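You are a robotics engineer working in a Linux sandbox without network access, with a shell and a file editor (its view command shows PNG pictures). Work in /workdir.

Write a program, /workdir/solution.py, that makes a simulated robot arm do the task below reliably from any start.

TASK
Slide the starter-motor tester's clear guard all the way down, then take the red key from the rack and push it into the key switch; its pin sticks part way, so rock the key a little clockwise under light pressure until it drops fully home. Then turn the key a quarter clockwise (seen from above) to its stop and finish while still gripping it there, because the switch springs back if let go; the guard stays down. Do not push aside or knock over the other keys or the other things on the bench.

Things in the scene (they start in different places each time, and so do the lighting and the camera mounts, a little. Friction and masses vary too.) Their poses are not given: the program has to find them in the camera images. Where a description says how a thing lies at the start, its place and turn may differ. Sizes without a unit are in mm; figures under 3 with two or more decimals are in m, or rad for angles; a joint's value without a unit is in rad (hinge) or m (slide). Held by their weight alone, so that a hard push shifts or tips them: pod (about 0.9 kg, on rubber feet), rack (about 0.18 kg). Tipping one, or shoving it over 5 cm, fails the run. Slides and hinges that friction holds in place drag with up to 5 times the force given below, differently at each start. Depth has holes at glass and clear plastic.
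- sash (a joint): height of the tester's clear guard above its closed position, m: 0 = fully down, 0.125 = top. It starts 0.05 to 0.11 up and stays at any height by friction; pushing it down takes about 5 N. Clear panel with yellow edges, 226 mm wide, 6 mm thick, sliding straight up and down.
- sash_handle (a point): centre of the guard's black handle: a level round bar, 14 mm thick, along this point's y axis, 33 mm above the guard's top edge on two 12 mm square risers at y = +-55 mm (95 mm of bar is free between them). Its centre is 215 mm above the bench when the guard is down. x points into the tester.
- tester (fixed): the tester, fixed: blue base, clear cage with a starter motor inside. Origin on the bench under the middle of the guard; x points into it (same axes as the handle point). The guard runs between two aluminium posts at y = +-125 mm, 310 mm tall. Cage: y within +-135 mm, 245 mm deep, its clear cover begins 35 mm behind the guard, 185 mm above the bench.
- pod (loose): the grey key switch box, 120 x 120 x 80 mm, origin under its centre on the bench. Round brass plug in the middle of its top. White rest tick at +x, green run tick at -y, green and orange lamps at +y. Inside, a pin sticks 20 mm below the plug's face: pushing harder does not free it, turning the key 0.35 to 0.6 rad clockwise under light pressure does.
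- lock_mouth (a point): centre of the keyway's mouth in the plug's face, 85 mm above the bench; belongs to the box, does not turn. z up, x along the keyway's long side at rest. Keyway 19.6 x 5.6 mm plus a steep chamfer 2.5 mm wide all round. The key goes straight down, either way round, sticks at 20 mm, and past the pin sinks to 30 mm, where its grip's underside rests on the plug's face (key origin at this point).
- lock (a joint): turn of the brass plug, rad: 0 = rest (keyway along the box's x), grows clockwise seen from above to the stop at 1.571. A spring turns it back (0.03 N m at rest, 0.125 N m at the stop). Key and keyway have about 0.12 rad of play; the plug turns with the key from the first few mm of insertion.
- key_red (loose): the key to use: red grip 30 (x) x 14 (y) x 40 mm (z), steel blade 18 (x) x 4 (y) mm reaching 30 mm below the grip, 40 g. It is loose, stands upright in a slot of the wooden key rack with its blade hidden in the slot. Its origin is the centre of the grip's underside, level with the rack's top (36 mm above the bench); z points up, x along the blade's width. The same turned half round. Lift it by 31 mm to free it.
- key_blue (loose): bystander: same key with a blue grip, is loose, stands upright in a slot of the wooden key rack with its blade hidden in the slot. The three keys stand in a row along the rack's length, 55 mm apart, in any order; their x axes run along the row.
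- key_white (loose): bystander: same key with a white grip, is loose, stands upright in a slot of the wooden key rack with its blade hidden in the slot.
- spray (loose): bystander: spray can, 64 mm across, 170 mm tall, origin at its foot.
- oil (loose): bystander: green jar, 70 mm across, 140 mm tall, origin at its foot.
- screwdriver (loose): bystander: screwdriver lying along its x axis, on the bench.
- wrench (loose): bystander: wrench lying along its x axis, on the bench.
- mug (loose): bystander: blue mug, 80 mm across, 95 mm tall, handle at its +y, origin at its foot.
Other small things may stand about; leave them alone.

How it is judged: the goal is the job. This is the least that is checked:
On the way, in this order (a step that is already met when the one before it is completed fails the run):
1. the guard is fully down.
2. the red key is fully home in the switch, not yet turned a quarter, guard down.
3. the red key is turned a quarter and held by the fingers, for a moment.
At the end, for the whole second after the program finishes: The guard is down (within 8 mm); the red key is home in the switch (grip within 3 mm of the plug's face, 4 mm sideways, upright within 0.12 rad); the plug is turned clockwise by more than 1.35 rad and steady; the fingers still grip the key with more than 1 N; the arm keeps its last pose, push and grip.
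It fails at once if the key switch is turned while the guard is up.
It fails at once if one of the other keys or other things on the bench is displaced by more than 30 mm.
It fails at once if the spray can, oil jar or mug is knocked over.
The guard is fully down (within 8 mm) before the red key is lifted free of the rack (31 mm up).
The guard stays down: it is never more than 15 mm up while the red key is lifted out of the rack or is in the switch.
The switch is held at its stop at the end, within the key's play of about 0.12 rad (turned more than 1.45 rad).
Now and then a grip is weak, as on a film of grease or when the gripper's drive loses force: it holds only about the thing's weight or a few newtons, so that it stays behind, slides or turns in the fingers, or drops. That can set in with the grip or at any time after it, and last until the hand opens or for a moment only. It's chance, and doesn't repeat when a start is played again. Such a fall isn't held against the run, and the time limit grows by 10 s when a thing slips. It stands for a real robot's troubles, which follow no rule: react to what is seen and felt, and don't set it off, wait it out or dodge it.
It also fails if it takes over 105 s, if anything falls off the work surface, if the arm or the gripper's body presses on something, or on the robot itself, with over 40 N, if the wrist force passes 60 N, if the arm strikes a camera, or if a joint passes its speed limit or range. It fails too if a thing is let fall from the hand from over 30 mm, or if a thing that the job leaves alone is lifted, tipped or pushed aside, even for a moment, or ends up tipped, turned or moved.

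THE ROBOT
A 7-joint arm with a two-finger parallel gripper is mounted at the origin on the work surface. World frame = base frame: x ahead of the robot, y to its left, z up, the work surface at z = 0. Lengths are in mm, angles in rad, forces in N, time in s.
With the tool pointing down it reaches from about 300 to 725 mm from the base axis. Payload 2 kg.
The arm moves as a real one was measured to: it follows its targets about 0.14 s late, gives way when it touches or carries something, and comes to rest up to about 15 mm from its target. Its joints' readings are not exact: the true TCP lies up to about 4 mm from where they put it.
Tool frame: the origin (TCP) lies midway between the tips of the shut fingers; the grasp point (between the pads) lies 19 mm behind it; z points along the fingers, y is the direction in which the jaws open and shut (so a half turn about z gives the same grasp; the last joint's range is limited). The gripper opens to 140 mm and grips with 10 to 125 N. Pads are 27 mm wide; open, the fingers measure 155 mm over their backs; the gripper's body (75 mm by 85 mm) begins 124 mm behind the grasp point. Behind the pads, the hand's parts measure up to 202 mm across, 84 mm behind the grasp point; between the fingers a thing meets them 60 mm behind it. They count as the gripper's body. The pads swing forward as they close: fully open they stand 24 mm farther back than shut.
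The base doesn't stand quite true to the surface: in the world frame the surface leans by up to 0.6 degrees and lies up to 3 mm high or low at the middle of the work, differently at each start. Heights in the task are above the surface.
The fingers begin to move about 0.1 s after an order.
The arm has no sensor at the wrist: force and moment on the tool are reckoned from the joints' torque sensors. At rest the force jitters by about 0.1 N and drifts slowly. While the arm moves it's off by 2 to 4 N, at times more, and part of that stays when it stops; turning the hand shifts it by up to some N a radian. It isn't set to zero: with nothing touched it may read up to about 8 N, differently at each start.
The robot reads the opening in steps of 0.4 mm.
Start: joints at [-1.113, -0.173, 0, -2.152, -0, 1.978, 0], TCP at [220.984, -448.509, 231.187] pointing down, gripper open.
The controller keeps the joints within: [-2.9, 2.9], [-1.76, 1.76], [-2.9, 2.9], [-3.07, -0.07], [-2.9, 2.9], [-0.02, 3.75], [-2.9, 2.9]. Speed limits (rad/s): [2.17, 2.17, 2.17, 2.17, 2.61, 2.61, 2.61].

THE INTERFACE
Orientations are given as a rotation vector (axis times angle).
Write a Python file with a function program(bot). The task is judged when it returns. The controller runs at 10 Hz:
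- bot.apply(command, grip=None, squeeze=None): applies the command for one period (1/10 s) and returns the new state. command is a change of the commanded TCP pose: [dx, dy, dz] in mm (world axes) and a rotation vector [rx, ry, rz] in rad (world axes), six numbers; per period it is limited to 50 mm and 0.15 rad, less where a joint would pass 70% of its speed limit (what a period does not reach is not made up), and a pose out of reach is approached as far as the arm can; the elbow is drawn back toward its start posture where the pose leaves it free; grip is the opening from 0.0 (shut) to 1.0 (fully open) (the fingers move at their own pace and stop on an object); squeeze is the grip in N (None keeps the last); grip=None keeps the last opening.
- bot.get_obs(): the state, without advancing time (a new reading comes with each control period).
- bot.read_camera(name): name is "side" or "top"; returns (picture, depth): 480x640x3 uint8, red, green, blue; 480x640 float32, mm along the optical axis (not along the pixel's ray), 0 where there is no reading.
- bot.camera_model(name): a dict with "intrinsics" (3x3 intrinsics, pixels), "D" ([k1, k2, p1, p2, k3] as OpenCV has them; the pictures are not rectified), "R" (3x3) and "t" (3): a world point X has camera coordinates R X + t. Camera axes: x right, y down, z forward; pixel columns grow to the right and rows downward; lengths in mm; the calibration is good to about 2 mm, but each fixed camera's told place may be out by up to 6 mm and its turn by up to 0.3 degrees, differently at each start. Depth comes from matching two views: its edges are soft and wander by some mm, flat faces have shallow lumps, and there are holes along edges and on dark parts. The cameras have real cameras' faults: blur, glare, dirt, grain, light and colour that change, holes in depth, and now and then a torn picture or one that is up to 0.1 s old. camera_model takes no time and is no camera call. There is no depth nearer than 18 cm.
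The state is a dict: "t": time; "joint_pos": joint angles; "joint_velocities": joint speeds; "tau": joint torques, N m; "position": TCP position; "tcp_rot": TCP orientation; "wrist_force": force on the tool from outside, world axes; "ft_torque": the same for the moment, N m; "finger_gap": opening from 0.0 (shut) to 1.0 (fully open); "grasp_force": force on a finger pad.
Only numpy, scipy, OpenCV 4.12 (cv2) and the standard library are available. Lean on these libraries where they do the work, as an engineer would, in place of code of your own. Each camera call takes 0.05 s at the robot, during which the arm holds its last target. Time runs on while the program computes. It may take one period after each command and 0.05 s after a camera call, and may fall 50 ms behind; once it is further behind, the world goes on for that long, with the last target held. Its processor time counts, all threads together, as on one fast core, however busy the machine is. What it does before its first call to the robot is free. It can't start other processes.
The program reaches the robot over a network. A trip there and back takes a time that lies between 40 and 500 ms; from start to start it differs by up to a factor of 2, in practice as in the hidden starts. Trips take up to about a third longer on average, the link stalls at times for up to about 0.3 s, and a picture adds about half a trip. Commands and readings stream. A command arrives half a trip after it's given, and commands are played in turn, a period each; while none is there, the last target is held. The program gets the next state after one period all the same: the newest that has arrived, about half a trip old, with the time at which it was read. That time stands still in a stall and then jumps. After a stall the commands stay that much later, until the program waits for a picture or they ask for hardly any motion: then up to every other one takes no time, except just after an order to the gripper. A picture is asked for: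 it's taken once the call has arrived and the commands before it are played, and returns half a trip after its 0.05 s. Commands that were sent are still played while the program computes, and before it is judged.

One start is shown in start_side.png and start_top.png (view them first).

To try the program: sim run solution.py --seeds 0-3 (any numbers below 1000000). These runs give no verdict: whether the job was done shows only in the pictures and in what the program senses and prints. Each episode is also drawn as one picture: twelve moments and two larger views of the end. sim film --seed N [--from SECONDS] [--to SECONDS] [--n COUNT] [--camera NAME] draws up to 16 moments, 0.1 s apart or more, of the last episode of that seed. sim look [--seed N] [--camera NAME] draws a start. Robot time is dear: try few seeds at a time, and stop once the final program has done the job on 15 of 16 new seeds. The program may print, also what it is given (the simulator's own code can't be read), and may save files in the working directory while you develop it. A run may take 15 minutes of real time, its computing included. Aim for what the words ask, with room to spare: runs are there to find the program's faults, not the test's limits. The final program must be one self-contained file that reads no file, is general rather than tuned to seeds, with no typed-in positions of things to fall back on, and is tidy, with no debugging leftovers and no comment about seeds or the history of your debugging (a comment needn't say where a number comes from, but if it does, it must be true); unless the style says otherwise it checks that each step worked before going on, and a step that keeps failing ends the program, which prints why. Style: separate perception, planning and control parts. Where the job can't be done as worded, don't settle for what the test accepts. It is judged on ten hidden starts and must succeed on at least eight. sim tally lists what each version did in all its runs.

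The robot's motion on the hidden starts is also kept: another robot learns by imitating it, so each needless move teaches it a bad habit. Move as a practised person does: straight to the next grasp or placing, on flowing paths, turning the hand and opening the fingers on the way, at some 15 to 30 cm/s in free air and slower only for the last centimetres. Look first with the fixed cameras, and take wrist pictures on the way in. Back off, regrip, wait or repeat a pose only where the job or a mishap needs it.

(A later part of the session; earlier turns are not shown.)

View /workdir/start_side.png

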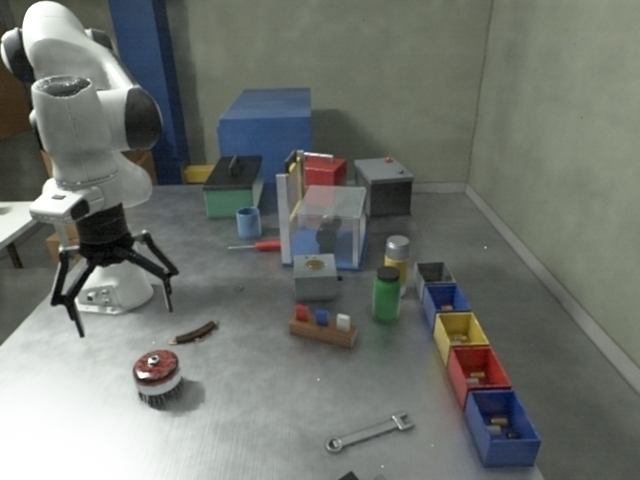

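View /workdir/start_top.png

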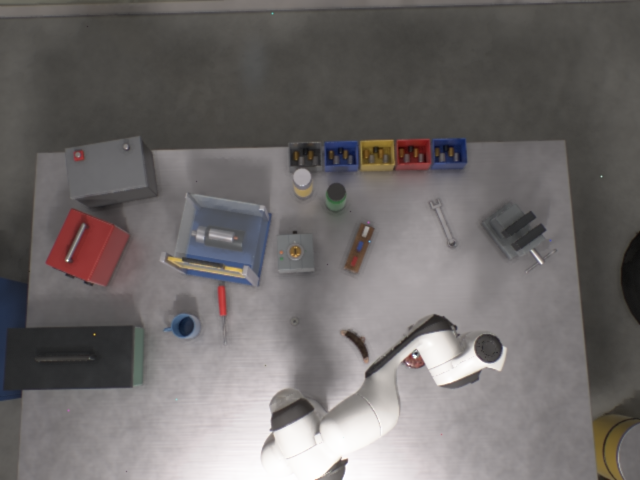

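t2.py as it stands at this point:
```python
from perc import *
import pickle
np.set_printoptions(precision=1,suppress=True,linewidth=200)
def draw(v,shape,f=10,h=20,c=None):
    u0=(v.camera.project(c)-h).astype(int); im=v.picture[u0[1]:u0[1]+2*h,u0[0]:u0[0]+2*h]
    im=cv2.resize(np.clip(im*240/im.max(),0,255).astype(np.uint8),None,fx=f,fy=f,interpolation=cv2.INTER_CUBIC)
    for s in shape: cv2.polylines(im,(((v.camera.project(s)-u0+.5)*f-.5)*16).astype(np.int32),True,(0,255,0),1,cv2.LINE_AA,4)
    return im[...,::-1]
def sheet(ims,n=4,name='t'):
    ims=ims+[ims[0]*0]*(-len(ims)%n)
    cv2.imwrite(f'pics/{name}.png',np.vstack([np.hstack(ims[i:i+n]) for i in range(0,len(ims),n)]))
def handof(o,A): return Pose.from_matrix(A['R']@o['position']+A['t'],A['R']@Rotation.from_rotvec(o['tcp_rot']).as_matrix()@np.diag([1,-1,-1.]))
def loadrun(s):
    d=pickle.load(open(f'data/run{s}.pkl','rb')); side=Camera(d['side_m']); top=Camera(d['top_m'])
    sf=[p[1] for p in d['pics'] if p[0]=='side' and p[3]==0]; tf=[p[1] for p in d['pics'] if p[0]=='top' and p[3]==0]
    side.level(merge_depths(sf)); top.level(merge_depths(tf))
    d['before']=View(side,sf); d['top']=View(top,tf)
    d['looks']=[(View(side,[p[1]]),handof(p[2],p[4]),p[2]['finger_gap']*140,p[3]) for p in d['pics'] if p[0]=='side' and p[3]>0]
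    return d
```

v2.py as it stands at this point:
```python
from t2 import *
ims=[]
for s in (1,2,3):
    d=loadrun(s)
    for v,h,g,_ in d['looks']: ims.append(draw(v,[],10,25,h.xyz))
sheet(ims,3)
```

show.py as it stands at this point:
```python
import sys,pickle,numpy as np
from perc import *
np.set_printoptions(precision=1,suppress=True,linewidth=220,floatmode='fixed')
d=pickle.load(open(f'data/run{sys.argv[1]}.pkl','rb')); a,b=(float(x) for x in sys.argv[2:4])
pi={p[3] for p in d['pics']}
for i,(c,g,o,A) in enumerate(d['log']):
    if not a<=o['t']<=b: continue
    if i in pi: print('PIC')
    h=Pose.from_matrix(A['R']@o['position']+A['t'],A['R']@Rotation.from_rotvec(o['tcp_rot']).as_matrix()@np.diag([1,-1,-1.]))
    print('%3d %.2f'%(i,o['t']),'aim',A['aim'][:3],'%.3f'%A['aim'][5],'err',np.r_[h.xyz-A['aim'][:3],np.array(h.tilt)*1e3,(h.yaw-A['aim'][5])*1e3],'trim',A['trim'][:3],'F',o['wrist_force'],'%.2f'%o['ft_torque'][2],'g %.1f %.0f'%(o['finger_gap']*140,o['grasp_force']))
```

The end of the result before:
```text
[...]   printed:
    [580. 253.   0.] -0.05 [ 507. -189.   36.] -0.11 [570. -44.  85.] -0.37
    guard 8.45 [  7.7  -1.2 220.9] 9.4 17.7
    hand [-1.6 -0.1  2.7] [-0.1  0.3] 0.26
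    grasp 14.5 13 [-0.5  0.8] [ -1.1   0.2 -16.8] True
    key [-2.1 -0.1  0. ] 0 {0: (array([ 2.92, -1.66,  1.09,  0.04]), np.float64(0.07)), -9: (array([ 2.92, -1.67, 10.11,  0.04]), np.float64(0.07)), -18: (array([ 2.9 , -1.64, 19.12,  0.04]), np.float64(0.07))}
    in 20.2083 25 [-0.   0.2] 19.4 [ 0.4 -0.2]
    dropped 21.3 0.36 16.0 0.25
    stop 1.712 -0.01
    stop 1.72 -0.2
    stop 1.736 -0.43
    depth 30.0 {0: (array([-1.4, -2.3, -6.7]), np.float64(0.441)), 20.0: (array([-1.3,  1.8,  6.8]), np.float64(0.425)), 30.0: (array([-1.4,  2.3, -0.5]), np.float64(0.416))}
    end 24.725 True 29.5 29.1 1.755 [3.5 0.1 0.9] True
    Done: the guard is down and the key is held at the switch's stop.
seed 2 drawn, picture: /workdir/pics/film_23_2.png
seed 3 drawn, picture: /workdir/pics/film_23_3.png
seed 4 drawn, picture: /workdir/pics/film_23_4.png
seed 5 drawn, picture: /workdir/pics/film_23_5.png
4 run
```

```bash
cd /workdir; cat > v2.py <<'E'
from t2 import *
import sys
ims=[]
for s in sys.argv[1:]:
    d=loadrun(s)
    for v,h,g,_ in d['looks'][1:]: ims.append(draw(v,[],9,20,h.xyz))
sheet(ims,5)
E
python3 v2.py 2 3 4 5; sed -i "s/'%.2f'%o\['ft_torque'\]\[2\]/'%.2f %.2f'%(o['ft_torque'][2],o['tau'][6])/" show.py; python3 show.py 5 21 30 | cut -c1-170;  python3 show.py 4 19.3 42.6 | cut -c1-170 | awk 'NR%3==0||/PIC/'; python3 show.py 3 13.3 16 | cut -c1-170
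```

View /workdir/pics/t.png

```text
173 21.10 aim [572.8 -45.8  94.7] -0.795 err [  0.1   0.2  14.8   7.2  -7.9 120.3] trim [1.3 1.6 1.7] F [-0.2 -3.3  3.0] -0.13 0.21 g 11.5 60
174 21.20 aim [572.8 -45.8  93.6] -0.820 err [  0.1   0.1  12.3   6.8  -9.1 114.3] trim [1.3 1.6 1.7] F [-0.9 -4.9  3.7] -0.08 0.28 g 11.5 60
175 21.30 aim [572.8 -45.8  90.1] -0.845 err [  0.1   0.0  13.0   6.6  -8.6 111.7] trim [1.3 1.6 1.7] F [-0.4 -4.6  1.6] -0.18 0.20 g 11.5 60
176 21.37 aim [572.8 -45.8  90.7] -0.900 err [  0.1   0.0  11.3   6.6  -7.9 149.6] trim [1.3 1.6 1.7] F [-0.1 -3.2  2.7] -0.17 0.21 g 11.5 60
177 21.50 aim [572.8 -45.8  90.7] -0.985 err [  0.2  -0.1  11.0   6.7  -7.9 201.8] trim [1.3 1.6 1.7] F [-0.4 -3.1  5.3] -0.31 0.08 g 11.5 60
178 21.59 aim [572.8 -45.8  90.7] -1.095 err [  0.1  -0.1  10.9   6.8  -7.9 289.6] trim [1.3 1.6 1.7] F [-1.5 -4.3  4.9] -0.11 0.26 g 11.5 60
179 21.67 aim [572.8 -45.8  90.7] -1.205 err [  0.1  -0.1  10.9   7.0  -7.9 378.3] trim [1.3 1.6 1.7] F [-0.7 -4.0  4.8] -0.28 0.16 g 11.5 60
180 21.80 aim [572.8 -45.8  90.7] -1.315 err [  0.1  -0.3  10.9   7.3  -7.9 422.7] trim [1.3 1.6 1.7] F [-2.1 -3.4  4.8] -0.09 0.32 g 11.5 60
181 21.90 aim [572.8 -45.8  90.7] -1.425 err [  0.0  -0.4  10.9   7.0  -7.8 454.5] trim [1.3 1.6 1.7] F [-3.2 -1.8  6.7] 0.07 0.45 g 11.5 60
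182 22.00 aim [572.8 -45.8  90.7] -1.535 err [ -0.0  -0.5  10.8   6.4  -7.7 467.3] trim [1.3 1.6 1.7] F [-2.8 -3.3  7.6] -0.39 -0.03 g 11.5 60
183 22.11 aim [572.8 -45.8  90.7] -1.645 err [ -0.2  -0.7  10.8   5.8  -7.3 463.7] trim [1.3 1.6 1.7] F [-5.3 -2.4  9.2] -0.02 0.29 g 11.5 60
184 22.20 aim [572.8 -45.8  90.7] -1.755 err [ -0.3  -0.7  10.8   5.6  -6.8 474.8] trim [1.3 1.6 1.7] F [-3.0 -4.3  8.4] -0.71 -0.39 g 11.5 61
185 22.28 aim [572.8 -45.8  90.7] -1.865 err [ -0.5  -0.8  10.8   5.6  -6.3 494.0] trim [1.3 1.6 1.7] F [-3.7 -2.4 10.4] -0.45 -0.14 g 11.5 61
186 22.39 aim [572.8 -45.8  90.7] -1.958 err [ -0.7  -0.9  10.7   5.6  -5.7 468.1] trim [1.3 1.6 1.7] F [-2.9 -5.6  9.6] -1.09 -0.77 g 11.5 61
187 22.51 aim [572.8 -45.8  90.7] -2.018 err [ -1.0  -0.9  10.8   5.6  -5.1 400.5] trim [1.3 1.6 1.7] F [-3.3 -2.5 11.7] -0.53 -0.22 g 11.5 61
188 22.60 aim [572.8 -45.8  90.7] -2.057 err [ -1.2  -1.0  10.8   5.7  -4.6 339.1] trim [1.3 1.6 1.7] F [-3.7 -2.6 11.4] -0.52 -0.22 g 11.5 61
189 22.70 aim [572.8 -45.8  90.7] -2.082 err [ -1.4  -0.9  10.8   5.6  -4.0 259.2] trim [1.3 1.6 1.7] F [-2.3 -3.3  9.0] -0.77 -0.47 g 11.5 61
190 22.80 aim [572.8 -45.8  90.7] -2.099 err [ -1.6  -0.9  10.8   5.5  -3.5 186.1] trim [1.3 1.6 1.7] F [-3.3 -4.2 11.3] -0.85 -0.58 g 11.5 61
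191 22.89 aim [572.8 -45.8  90.7] -2.101 err [ -1.7  -0.9  10.8   5.6  -3.2 126.3] trim [1.3 1.6 1.7] F [-2.7 -3.4 10.5] -0.75 -0.47 g 11.5 61
192 23.01 aim [572.8 -45.8  90.7] -2.101 err [-1.8 -0.9 10.8  6.0 -3.0 71.8] trim [1.3 1.6 1.7] F [-2.6 -2.5  9.9] -0.54 -0.22 g 11.5 61
193 23.11 aim [572.8 -45.8  90.7] -2.101 err [-1.8 -0.8 10.8  6.2 -2.8 41.3] trim [1.3 1.6 1.7] F [-3.1 -3.7  9.5] -0.73 -0.38 g 11.5 61
194 23.20 aim [572.8 -45.8  90.7] -2.101 err [-1.8 -0.8 10.8  6.3 -2.8 25.5] trim [1.3 1.6 1.7] F [-1.9 -4.3 11.1] -0.85 -0.48 g 11.5 61
195 23.31 aim [572.8 -45.8  90.7] -2.101 err [-1.9 -0.8 10.8  6.3 -2.8 18.7] trim [1.3 1.6 1.7] F [-3.3 -3.4 11.3] -0.60 -0.24 g 11.5 61
196 23.40 aim [572.8 -45.8  90.7] -2.121 err [-1.9 -0.8 10.8  6.3 -2.8 36.9] trim [1.3 1.6 1.7] F [-3.2 -3.8 12.3] -0.65 -0.30 g 11.5 61
197 23.50 aim [572.8 -45.8  90.7] -2.121 err [-1.9 -0.8 10.8  6.3 -2.8 36.2] trim [1.3 1.6 1.7] F [-3.0 -3.7 12.1] -0.66 -0.26 g 11.5 61
198 23.58 aim [572.8 -45.8  90.7] -2.121 err [-1.9 -0.8 10.8  6.3 -2.8 35.9] trim [1.3 1.6 1.7] F [-3.1 -3.7 11.9] -0.65 -0.27 g 11.5 61
199 23.70 aim [572.8 -45.8  90.7] -2.121 err [-1.9 -0.8 10.8  6.3 -2.8 31.0] trim [1.3 1.6 1.7] F [-3.5 -4.6 12.1] -0.80 -0.42 g 11.5 61
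200 23.77 aim [572.8 -45.8  90.7] -2.141 err [-1.9 -0.8 10.8  6.3 -2.8 44.2] trim [1.3 1.6 1.7] F [-2.3 -5.4 11.6] -0.90 -0.54 g 11.5 61
201 23.90 aim [572.8 -45.8  90.7] -2.141 err [-1.9 -0.7 10.8  6.3 -2.8 40.1] trim [1.3 1.6 1.7] F [-2.3 -6.4 11.2] -1.02 -0.67 g 11.5 61
202 23.99 aim [572.8 -45.8  90.7] -2.141 err [-1.9 -0.7 10.8  6.3 -2.8 39.2] trim [1.3 1.6 1.7] F [-2.5 -6.4 10.5] -0.99 -0.61 g 11.5 61
203 24.09 aim [572.8 -45.8  90.7] -2.141 err [-1.9 -0.7 10.8  6.4 -2.8 34.9] trim [1.3 1.6 1.7] F [-3.4 -6.9 10.6] -1.03 -0.65 g 11.5 61
204 24.21 aim [572.8 -45.8  90.7] -2.141 err [-1.5 -0.6 10.9  6.3 -3.7 24.1] trim [1.3 1.6 1.7] F [ 0.3 -6.3  7.0] -0.88 -0.50 g 11.5 60
205 24.30 aim [572.8 -45.8  90.7] -2.141 err [-1.2 -0.5 10.9  6.2 -4.6 19.7] trim [1.3 1.6 1.7] F [ 0.5 -7.0  5.7] -1.00 -0.62 g 11.5 60
160 19.51 aim [511.1 -59.9 105.8] -0.258 err [  0.2  -0.7  10.1  18.8 -19.9  -0.7] trim [-3.8 -0.5  6.0] F [ 0.2 -1.0 -0.2] 0.01 0.39 g 11.1 65
163 19.82 aim [511.1 -59.9 105.8] -0.258 err [  0.2  -0.6   8.7  18.9 -19.4  -0.8] trim [-3.8 -0.5  6.0] F [-0.5 -0.4 -0.3] -0.04 0.36 g 11.1 65
166 20.12 aim [511.1 -59.9  98.5] -0.498 err [  0.2  -0.7  16.0  18.9 -19.5 223.4] trim [-3.8 -0.5  6.0] F [-1.0  0.2  0.5] -0.01 0.51 g 11.1 66
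169 20.41 aim [511.1 -59.9  98.2] -0.608 err [  0.6   0.2  16.0  18.7 -20.9 145.5] trim [-3.8 -0.5  6.0] F [-1.0 -1.3  4.5] 0.13 0.44 g 11.1 66
172 20.68 aim [511.1 -59.9  97.9] -0.683 err [  0.6   0.3  15.9  18.6 -21.7  98.7] trim [-3.8 -0.5  6.0] F [-2.9 -0.6  2.6] 0.09 0.46 g 11.1 66
175 21.01 aim [511.1 -59.9  96.1] -0.758 err [  0.6   0.5  14.8  18.5 -22.3  88.1] trim [-3.8 -0.5  6.0] F [-4.1  0.3 -0.5] 0.09 0.44 g 11.1 66
178 21.31 aim [511.1 -59.9  93.9] -0.833 err [  0.8   0.6  15.1  18.6 -22.1  88.7] trim [-3.8 -0.5  6.0] F [-2.3 -1.2  1.0] 0.19 0.56 g 11.1 66
181 21.62 aim [511.1 -59.9  94.8] -0.998 err [  0.9   0.8  11.5  18.6 -22.1 177.0] trim [-3.8 -0.5  6.0] F [-2.4  0.6  0.7] 0.10 0.47 g 11.1 66
184 21.88 aim [511.1 -59.9  94.8] -1.328 err [  1.0   0.9  11.1  18.5 -22.2 377.1] trim [-3.8 -0.5  6.0] F [-3.8 -1.6  1.2] 0.32 0.74 g 11.1 66
187 22.21 aim [511.1 -59.9  94.8] -1.658 err [  1.4   1.2  11.1  18.4 -23.2 379.0] trim [-3.8 -0.5  6.0] F [-0.6  0.5 -0.5] 0.18 0.54 g 11.1 66
190 22.50 aim [511.1 -59.9  94.8] -1.913 err [  1.9   1.3  11.1  18.2 -24.3 314.3] trim [-3.8 -0.5  6.0] F [-3.0  1.2 -0.5] 0.35 0.68 g 11.1 66
193 22.79 aim [511.1 -59.9  94.8] -1.989 err [  2.2   1.2  11.1  18.1 -25.3 127.9] trim [-3.8 -0.5  6.0] F [-2.6  3.4 -0.8] 0.32 0.62 g 11.1 66
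196 23.12 aim [511.1 -59.9  94.8] -1.989 err [  2.4   1.1  11.1  18.0 -25.7  20.0] trim [-3.8 -0.5  6.0] F [-3.0  2.9  1.0] 0.47 0.81 g 11.1 66
199 23.42 aim [511.1 -59.9  94.8] -1.989 err [  2.4   1.1  11.1  18.0 -25.7  11.7] trim [-3.8 -0.5  6.0] F [-4.0  2.2  1.9] 0.57 0.94 g 11.1 66
PIC
201 24.17 aim [511.1 -59.9  99.8] -1.879 err [  2.4   1.1   6.1  18.0 -25.7 -98.5] trim [-3.8 -0.5  6.0] F [-4.0  2.1  1.9] 0.57 0.96 g 11.1 66
204 24.48 aim [511.1 -59.9 105.9] -1.549 err [   2.4    1.2    0.0   17.8  -25.6 -349.1] trim [-3.8 -0.5  6.0] F [-3.3  1.4 -1.5] 0.31 -0.18 g 11.1 66
207 24.78 aim [511.1 -59.9 105.9] -1.219 err [   2.0    1.2   -0.0   18.0  -24.5 -371.6] trim [-3.8 -0.5  6.0] F [-3.6  0.9 -0.6] 0.23 -0.10 g 11.1 66
210 25.08 aim [511.1 -59.9 105.8] -0.889 err [   1.6    1.1   -0.0   18.1  -23.3 -374.1] trim [-3.8 -0.5  6.0] F [-3.2 -0.7 -2.0] 0.21 -0.12 g 11.1 66
213 25.38 aim [511.1 -59.9 105.7] -0.559 err [   1.2    0.9   -0.0   18.2  -22.3 -375.1] trim [-3.8 -0.5  6.0] F [-3.4 -1.1 -0.5] 0.18 -0.18 g 11.1 65
216 25.68 aim [511.1 -59.9 105.6] -0.258 err [   0.8    0.4   -0.0   18.3  -21.3 -365.1] trim [-3.8 -0.5  6.0] F [-0.1 -0.1  0.3] -0.11 -0.42 g 11.1 65
219 25.96 aim [511.1 -59.9 105.6] -0.258 err [   0.5    0.1   -0.1   18.4  -20.6 -103.8] trim [-3.8 -0.5  6.0] F [-1.0 -1.1  0.4] -0.25 -0.44 g 11.1 66
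222 26.28 aim [511.1 -59.9 105.6] -0.258 err [  0.5   0.1  -0.1  18.4 -20.6 -47.0] trim [-3.8 -0.5  6.0] F [-0.0 -2.1 -0.7] -0.25 -0.62 g 11.1 66
225 26.57 aim [511.9 -59.1 105.6] -0.258 err [ -1.1   0.4  -0.4  18.8 -18.1 -32.9] trim [-3.7 -0.7  6.0] F [-1.5 -2.0 -0.9] 0.08 -0.28 g 30.2 0
228 26.88 aim [511.9 -59.1 105.6] -0.258 err [ -1.1   0.9  -0.4  18.8 -17.9 -27.2] trim [-3.7 -0.7  6.0] F [-3.1 -0.3 -0.9] -0.04 -0.42 g 30.2 0
231 27.18 aim [511.9 -59.1 105.6] -0.258 err [ -1.2   0.2  -0.1  17.7 -17.4 -25.9] trim [-3.7 -0.7  6.0] F [-0.9  0.3  0.2] -0.18 -0.37 g 11.5 58
234 27.48 aim [511.9 -59.1  95.1] -0.498 err [ -1.2   0.3  10.4  17.7 -17.4 209.7] trim [-3.7 -0.7  6.0] F [-1.2 -0.9 -0.6] -0.07 0.46 g 11.5 58
237 27.77 aim [511.9 -59.1  89.4] -0.608 err [ -1.0   0.7  15.9  17.7 -17.6 155.1] trim [-3.7 -0.7  6.0] F [-2.7 -0.7  0.6] 0.14 0.46 g 11.5 58
240 28.07 aim [511.9 -59.1  88.6] -0.683 err [ -0.8   0.9  15.5  17.5 -18.6  97.9] trim [-3.7 -0.7  6.0] F [-4.4 -0.7  3.9] 0.20 0.53 g 11.5 58
243 28.32 aim [511.9 -59.1  88.6] -0.758 err [ -0.7   1.1  15.5  17.5 -18.9 109.9] trim [-3.7 -0.7  6.0] F [-2.6 -1.5  5.4] 0.25 0.61 g 11.5 58
246 28.68 aim [511.9 -59.1  88.6] -0.833 err [ -0.5   1.2  15.6  17.5 -19.2  98.6] trim [-3.7 -0.7  6.0] F [-3.0 -0.3  3.7] 0.21 0.57 g 11.5 58
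249 28.98 aim [511.9 -59.1  88.6] -0.908 err [ -0.4   1.3  15.6  17.4 -19.6  99.8] trim [-3.7 -0.7  6.0] F [-4.9  1.5  3.4] 0.13 0.49 g 11.5 58
252 29.27 aim [511.9 -59.1  88.6] -0.978 err [ -0.2   1.4  15.6  17.3 -20.0  95.1] trim [-3.7 -0.7  6.0] F [-2.8 -0.1  1.1] 0.22 0.58 g 11.5 58
255 29.58 aim [511.9 -59.1  88.6] -0.858 err [ -0.1   1.5  15.6  17.3 -20.4 -90.4] trim [-3.7 -0.7  6.0] F [-5.1 -0.8  2.4] 0.31 0.49 g 11.5 58
258 29.88 aim [511.9 -59.1  88.6] -0.738 err [  -0.1    1.5   15.6   17.3  -20.4 -156.5] trim [-3.7 -0.7  6.0] F [-3.6 -3.8  5.1] 0.32 -0.07 g 11.5 58
261 30.16 aim [511.9 -59.1  88.6] -0.618 err [  -0.2    1.4   15.6   17.3  -20.3 -171.3] trim [-3.7 -0.7  6.0] F [-5.7 -0.4  5.4] 0.13 -0.28 g 11.5 58
264 30.45 aim [511.9 -59.1  88.6] -0.498 err [  -0.3    1.2   15.5   17.3  -20.1 -175.5] trim [-3.7 -0.7  6.0] F [-5.2  0.3  6.2] 0.03 -0.35 g 11.5 59
267 30.77 aim [511.9 -59.1  88.6] -0.408 err [  -0.4    1.0   15.5   17.4  -19.7 -139.4] trim [-3.7 -0.7  6.0] F [-6.0 -1.4  8.0] 0.10 -0.28 g 11.5 59
270 31.07 aim [511.9 -59.1  88.6] -0.583 err [ -0.6   0.8  15.5  17.4 -19.5 131.1] trim [-3.7 -0.7  6.0] F [-6.4 -1.8  7.0] 0.14 0.20 g 11.5 59
273 31.35 aim [511.9 -59.1  88.6] -0.658 err [ -0.6   0.8  15.5  17.4 -19.5 113.6] trim [-3.7 -0.7  6.0] F [-5.0 -0.3  8.0] 0.19 0.51 g 11.5 59
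276 31.68 aim [511.9 -59.1  88.6] -0.733 err [ -0.5   1.0  15.5  17.4 -19.5  97.3] trim [-3.7 -0.7  6.0] F [-3.2 -0.5  6.0] 0.22 0.59 g 11.5 58
279 31.98 aim [511.9 -59.1  88.6] -0.808 err [ -0.5   1.1  15.5  17.4 -19.6  97.3] trim [-3.7 -0.7  6.0] F [-3.8  0.1  7.6] 0.21 0.57 g 11.5 58
282 32.27 aim [511.9 -59.1  88.6] -0.883 err [ -0.3   1.2  15.5  17.3 -19.9  99.7] trim [-3.7 -0.7  6.0] F [-4.8  0.6  2.7] 0.21 0.55 g 11.5 58
285 32.57 aim [511.9 -59.1  88.6] -0.958 err [ -0.2   1.3  15.5  17.3 -20.3 102.1] trim [-3.7 -0.7  6.0] F [-2.4  1.1  3.6] 0.15 0.51 g 11.5 58
288 32.88 aim [511.9 -59.1  88.6] -0.898 err [ -0.1   1.4  15.6  17.2 -20.6 -36.2] trim [-3.7 -0.7  6.0] F [-5.1  0.2  4.4] 0.27 0.64 g 11.5 58
291 33.16 aim [511.9 -59.1  88.6] -0.778 err [  -0.0    1.5   15.6   17.2  -20.7 -155.3] trim [-3.7 -0.7  6.0] F [-3.6 -0.9  3.7] 0.17 -0.27 g 11.5 58
294 33.48 aim [511.9 -59.1  88.6] -0.658 err [  -0.1    1.4   15.5   17.2  -20.6 -160.9] trim [-3.7 -0.7  6.0] F [-6.5 -0.9  5.2] 0.16 -0.22 g 11.5 58
297 33.78 aim [511.9 -59.1  88.6] -0.538 err [  -0.2    1.2   15.5   17.3  -20.4 -162.0] trim [-3.7 -0.7  6.0] F [-4.6 -1.6  9.7] 0.14 -0.26 g 11.5 59
300 34.08 aim [511.9 -59.1  88.6] -0.418 err [  -0.4    1.1   15.5   17.3  -20.0 -167.7] trim [-3.7 -0.7  6.0] F [-6.2 -1.5  8.2] 0.14 -0.19 g 11.5 59
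303 34.38 aim [511.9 -59.1  88.6] -0.408 err [  -0.4    1.0   15.5   17.3  -19.9 -114.2] trim [-3.7 -0.7  6.0] F [-5.1 -2.0  7.4] 0.13 -0.30 g 11.5 59
PIC
305 35.17 aim [511.9 -59.1  98.6] -0.258 err [  -0.5    0.8    5.4   17.3  -19.7 -173.8] trim [-3.7 -0.7  6.0] F [-5.7 -2.8  8.3] 0.16 -0.29 g 11.5 59
308 35.48 aim [511.9 -59.1 103.6] -0.258 err [ -0.7   0.6   0.6  17.2 -19.2 -52.8] trim [-3.7 -0.7  6.0] F [-3.3 -1.3 -0.3] -0.18 -0.49 g 11.5 59
311 35.75 aim [511.9 -59.1 103.6] -0.258 err [ -0.8   0.6   0.6  17.2 -19.1 -35.1] trim [-3.7 -0.7  6.0] F [-3.3 -2.2  0.5] -0.21 -0.60 g 11.5 59
314 36.09 aim [511.9 -59.1 103.6] -0.258 err [ -1.3   0.6   0.4  17.3 -17.5 -28.8] trim [-3.7 -0.7  6.0] F [-1.6  0.4 -1.0] -0.03 -0.40 g 29.8 0
317 36.39 aim [512.1 -58.9 103.6] -0.258 err [ -1.6   0.4   0.4  17.3 -17.5 -23.9] trim [-3.2 -1.0  6.0] F [-0.8 -1.1 -1.7] 0.05 -0.36 g 30.2 0
320 36.67 aim [512.1 -58.9 103.6] -0.258 err [ -1.6   0.4   0.4  17.3 -17.4 -20.9] trim [-3.2 -1.0  6.0] F [-0.5 -1.3 -1.7] 0.06 -0.34 g 18.0 0
323 36.99 aim [512.1 -58.9  99.6] -0.398 err [ -1.6   0.2   4.7  17.2 -17.3 118.8] trim [-3.2 -1.0  6.0] F [-0.5 -1.1 -2.3] -0.03 -0.31 g 14.1 5
PIC
328 38.08 aim [512.1 -58.9 104.4] -0.258 err [  -1.5    0.5   -0.0   17.2  -17.3 -115.7] trim [-3.2 -1.0  6.0] F [-1.1 -1.3 -1.8] 0.05 -0.52 g 14.1 0
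331 38.39 aim [512.1 -58.9 104.4] -0.258 err [ -1.5   0.6  -0.0  17.3 -17.3 -28.1] trim [-3.2 -1.0  6.0] F [-0.9 -2.8 -0.6] 0.14 -0.24 g 15.7 1
334 38.68 aim [512.1 -58.9 104.4] -0.258 err [ -1.5   0.6   0.0  17.2 -17.3 -22.0] trim [-3.2 -1.0  6.0] F [-0.3 -2.3 -1.0] 0.11 -0.28 g 18.0 0
337 38.99 aim [512.2 -58.8 104.4] -0.258 err [ -1.6   0.6  -0.0  17.3 -17.3 -20.6] trim [-2.6 -1.2  6.0] F [-1.1 -1.9 -2.5] 0.09 -0.30 g 30.2 0
340 39.26 aim [512.2 -58.8 104.4] -0.258 err [ -1.6   0.6   0.0  17.2 -17.3 -17.9] trim [-2.6 -1.2  6.0] F [-1.1 -1.6 -1.5] 0.08 -0.32 g 26.0 0
343 39.58 aim [512.2 -58.8 102.4] -0.313 err [ -1.5   0.4   2.3  17.2 -17.3  37.4] trim [-2.6 -1.2  6.0] F [-1.3 -0.8 -2.5] -0.17 -0.38 g 11.5 59
346 39.88 aim [512.2 -58.8  96.4] -0.618 err [ -1.5   0.4   8.3  17.2 -17.3 323.3] trim [-2.6 -1.2  6.0] F [-1.9 -0.6 -2.6] -0.02 0.47 g 11.5 58
349 40.19 aim [512.2 -58.8  95.0] -0.948 err [ -1.3   1.0   9.7  17.2 -17.5 396.4] trim [-2.6 -1.2  6.0] F [-0.5 -0.9  0.1] 0.21 0.58 g 11.5 58
352 40.46 aim [512.2 -58.8  95.0] -1.278 err [ -0.8   1.6   9.7  17.0 -18.9 439.0] trim [-2.6 -1.2  6.0] F [-2.4 -0.9 -1.5] 0.30 0.63 g 11.5 58
355 40.79 aim [512.2 -58.8  95.0] -1.608 err [  0.1   2.0   9.7  16.8 -21.1 404.0] trim [-2.6 -1.2  6.0] F [-2.2  0.7 -0.1] 0.30 0.64 g 11.5 58
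358 41.08 aim [512.2 -58.8  95.0] -1.891 err [  0.9   2.0   9.8  16.5 -23.2 367.1] trim [-2.6 -1.2  6.0] F [-2.7  2.1 -1.9] 0.35 0.68 g 11.5 58
361 41.38 aim [512.2 -58.8  95.0] -1.983 err [  1.3   1.5   9.8  16.3 -24.4 176.3] trim [-2.6 -1.2  6.0] F [-4.4  1.6  0.6] 0.57 0.83 g 11.1 58
364 41.69 aim [512.2 -58.8  95.0] -1.989 err [  1.2   0.7   9.8  16.3 -24.4  51.2] trim [-2.6 -1.2  6.0] F [-4.4  1.8  1.0] 0.61 0.94 g 11.1 58
367 41.96 aim [512.2 -58.8  95.0] -1.989 err [  1.2   0.6   9.8  16.3 -24.4  31.2] trim [-2.6 -1.2  6.0] F [-4.1  1.7  1.4] 0.59 0.98 g 11.1 58
107 13.31 aim [ 430.2 -266.2   52.0] -0.095 err [-0.3  0.1  3.3 -9.5 14.2 -0.7] trim [ 1.2 -0.2 -0.2] F [-0.0  1.5  0.2] 0.05 -0.29 g 40.1 0
108 13.40 aim [ 430.2 -266.2   52.0] -0.095 err [-0.1  0.5  1.2 -9.3 15.2  0.3] trim [ 1.2 -0.2 -0.2] F [ 0.8  0.7 -1.1] 0.06 -0.30 g 40.1 0
109 13.52 aim [ 430.2 -266.2   52.0] -0.095 err [-0.1  0.8  0.4 -8.7 15.6  0.7] trim [ 1.2 -0.2 -0.2] F [0.5 1.0 0.3] 0.04 -0.32 g 40.1 0
110 13.62 aim [ 430.2 -266.2   52.0] -0.095 err [-0.1  0.7  0.4 -8.4 15.1  0.3] trim [ 1.2 -0.2 -0.2] F [ 0.9  1.1 -0.2] 0.04 -0.29 g 26.4 0
111 13.71 aim [ 430.2 -266.2   52.0] -0.095 err [-0.1  0.6  0.4 -8.0 14.9 -0.1] trim [ 1.2 -0.2 -0.2] F [1.0 1.1 0.1] 0.03 -0.30 g 18.0 0
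112 13.82 aim [ 430.2 -266.2   52.0] -0.095 err [ 0.5  0.2  0.7 -8.4 13.0 -0.6] trim [ 1.2 -0.2 -0.2] F [0.7 1.0 1.2] 0.04 -0.30 g 11.5 60
113 13.91 aim [ 430.2 -266.2   53.2] -0.095 err [ 0.4  0.3 -0.6 -8.0 12.9 -0.8] trim [ 1.2 -0.2 -0.2] F [0.4 1.1 3.0] 0.06 -0.32 g 11.5 60
114 14.02 aim [ 430.2 -266.2   57.0] -0.095 err [ 0.4  0.3 -4.4 -7.6 12.7 -1.0] trim [ 1.2 -0.2 -0.2] F [1.2 1.3 1.0] 0.07 -0.28 g 13.0 26
115 14.11 aim [ 430.2 -266.2   63.2] -0.095 err [  0.5   0.5 -10.8  -7.2  12.7  -0.9] trim [ 1.2 -0.2 -0.2] F [0.2 1.9 0.6] 0.08 -0.26 g 13.8 4
116 14.20 aim [ 430.2 -266.2   72.7] -0.095 err [  0.6   0.7 -20.3  -6.8  12.5  -0.6] trim [ 1.2 -0.2 -0.2] F [0.3 2.1 0.6] 0.07 -0.23 g 13.8 3
117 14.32 aim [ 430.2 -266.2   85.7] -0.095 err [  0.7   0.8 -33.3  -6.4  12.3  -0.5] trim [ 1.2 -0.2 -0.2] F [0.0 1.6 0.3] 0.07 -0.24 g 13.8 3
118 14.39 aim [ 430.2 -266.2  101.7] -0.095 err [  0.9   0.7 -49.1  -6.5  11.7  -0.6] trim [ 1.2 -0.2 -0.2] F [ 0.3  0.2 -0.3] 0.02 -0.27 g 13.8 3
119 14.52 aim [ 430.2 -266.2  120.7] -0.095 err [  1.8   0.5 -63.8  -5.5  10.8  -0.8] trim [ 1.2 -0.2 -0.2] F [-1.1  1.6 -1.4] 0.05 -0.20 g 13.8 3
120 14.62 aim [ 431.6 -263.4  139.4] -0.095 err [  1.2  -2.0 -73.3  -2.4  11.3  -0.9] trim [ 1.2 -0.2 -0.2] F [ 0.2 -1.7 -3.4] -0.05 -0.29 g 13.8 3
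121 14.72 aim [ 435.6 -255.3  153.9] -0.099 err [ -1.5  -9.7 -71.9   1.3  10.3   2.3] trim [ 1.2 -0.2 -0.2] F [-0.7  1.1 -0.6] 0.03 -0.16 g 13.8 3
122 14.82 aim [ 442.2 -241.8  163.3] -0.107 err [ -6.8 -22.6 -62.5   4.6   7.8  10.6] trim [ 1.2 -0.2 -0.2] F [ 0.8 -0.3  0.1] -0.00 -0.10 g 6.9 0
123 14.89 aim [ 442.2 -241.8  163.3] -0.107 err [ -5.7 -21.5 -48.8   6.2   5.3  12.3] trim [ 1.2 -0.2 -0.2] F [-0.7 -0.2 -1.0] -0.01 0.12 g 0.0 0
124 14.93 aim [ 441.9 -243.6  161.6] -0.106 err [ -4.5 -18.4 -38.6   6.9   3.3  14.3] trim [ 1.2 -0.2 -0.2] F [-0.3 -0.1  0.0] 0.02 0.33 g 0.0 0
125 14.93 aim [ 441.1 -249.0  156.5] -0.105 err [ -3.7 -13.0 -33.4   6.9   3.3  13.3] trim [ 1.2 -0.2 -0.2] F [-0.3 -0.1  0.0] 0.02 0.33 g 0.0 0
126 15.22 aim [ 439.9 -256.1  148.5] -0.104 err [ 7.5 14.2 10.6  4.5 -8.5 17.1] trim [ 1.2 -0.2 -0.2] F [0.8 0.5 2.1] -0.02 0.36 g 20.2 0
127 15.31 aim [ 438.1 -263.0  138.0] -0.102 err [10.2 23.2 21.9  4.3 -8.5 16.1] trim [ 1.2 -0.2 -0.2] F [-0.4  1.9 -0.6] 0.04 0.41 g 39.3 0
128 15.41 aim [ 436.2 -267.7  126.8] -0.100 err [11.9 27.8 33.1  4.5 -8.1 13.7] trim [ 1.2 -0.2 -0.2] F [0.7 0.1 0.0] 0.01 0.23 g 40.1 0
129 15.49 aim [ 434.3 -268.5  116.5] -0.098 err [13.0 27.4 43.1  4.7 -7.6  9.1] trim [ 1.2 -0.2 -0.2] F [ 0.9  0.8 -0.8] 0.02 0.00 g 40.1 0
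130 15.58 aim [ 432.6 -267.5  107.9] -0.097 err [12.6 23.3 49.7  5.7 -5.4  0.4] trim [ 1.2 -0.2 -0.2] F [-0.7  2.7  0.6] 0.07 -0.34 g 40.1 0
131 15.70 aim [ 431.4 -266.7  101.5] -0.096 err [11.4 15.1 48.8  4.5 -6.1 -7.8] trim [ 1.2 -0.2 -0.2] F [ 2.3 -0.6 -0.6] -0.00 -0.43 g 40.1 0
132 15.79 aim [ 430.7 -266.3   97.6] -0.095 err [ 9.9  7.7 43.3  3.0 -6.3 -9.2] trim [ 1.2 -0.2 -0.2] F [ 0.3 -0.7  1.9] -0.02 -0.40 g 40.1 0
133 15.90 aim [ 430.4 -266.1   96.1] -0.095 err [ 7.1  1.3 31.5  1.9 -4.6 -8.2] trim [ 1.2 -0.2 -0.2] F [-1.3 -0.5  1.3] -0.01 -0.38 g 40.1 0
```

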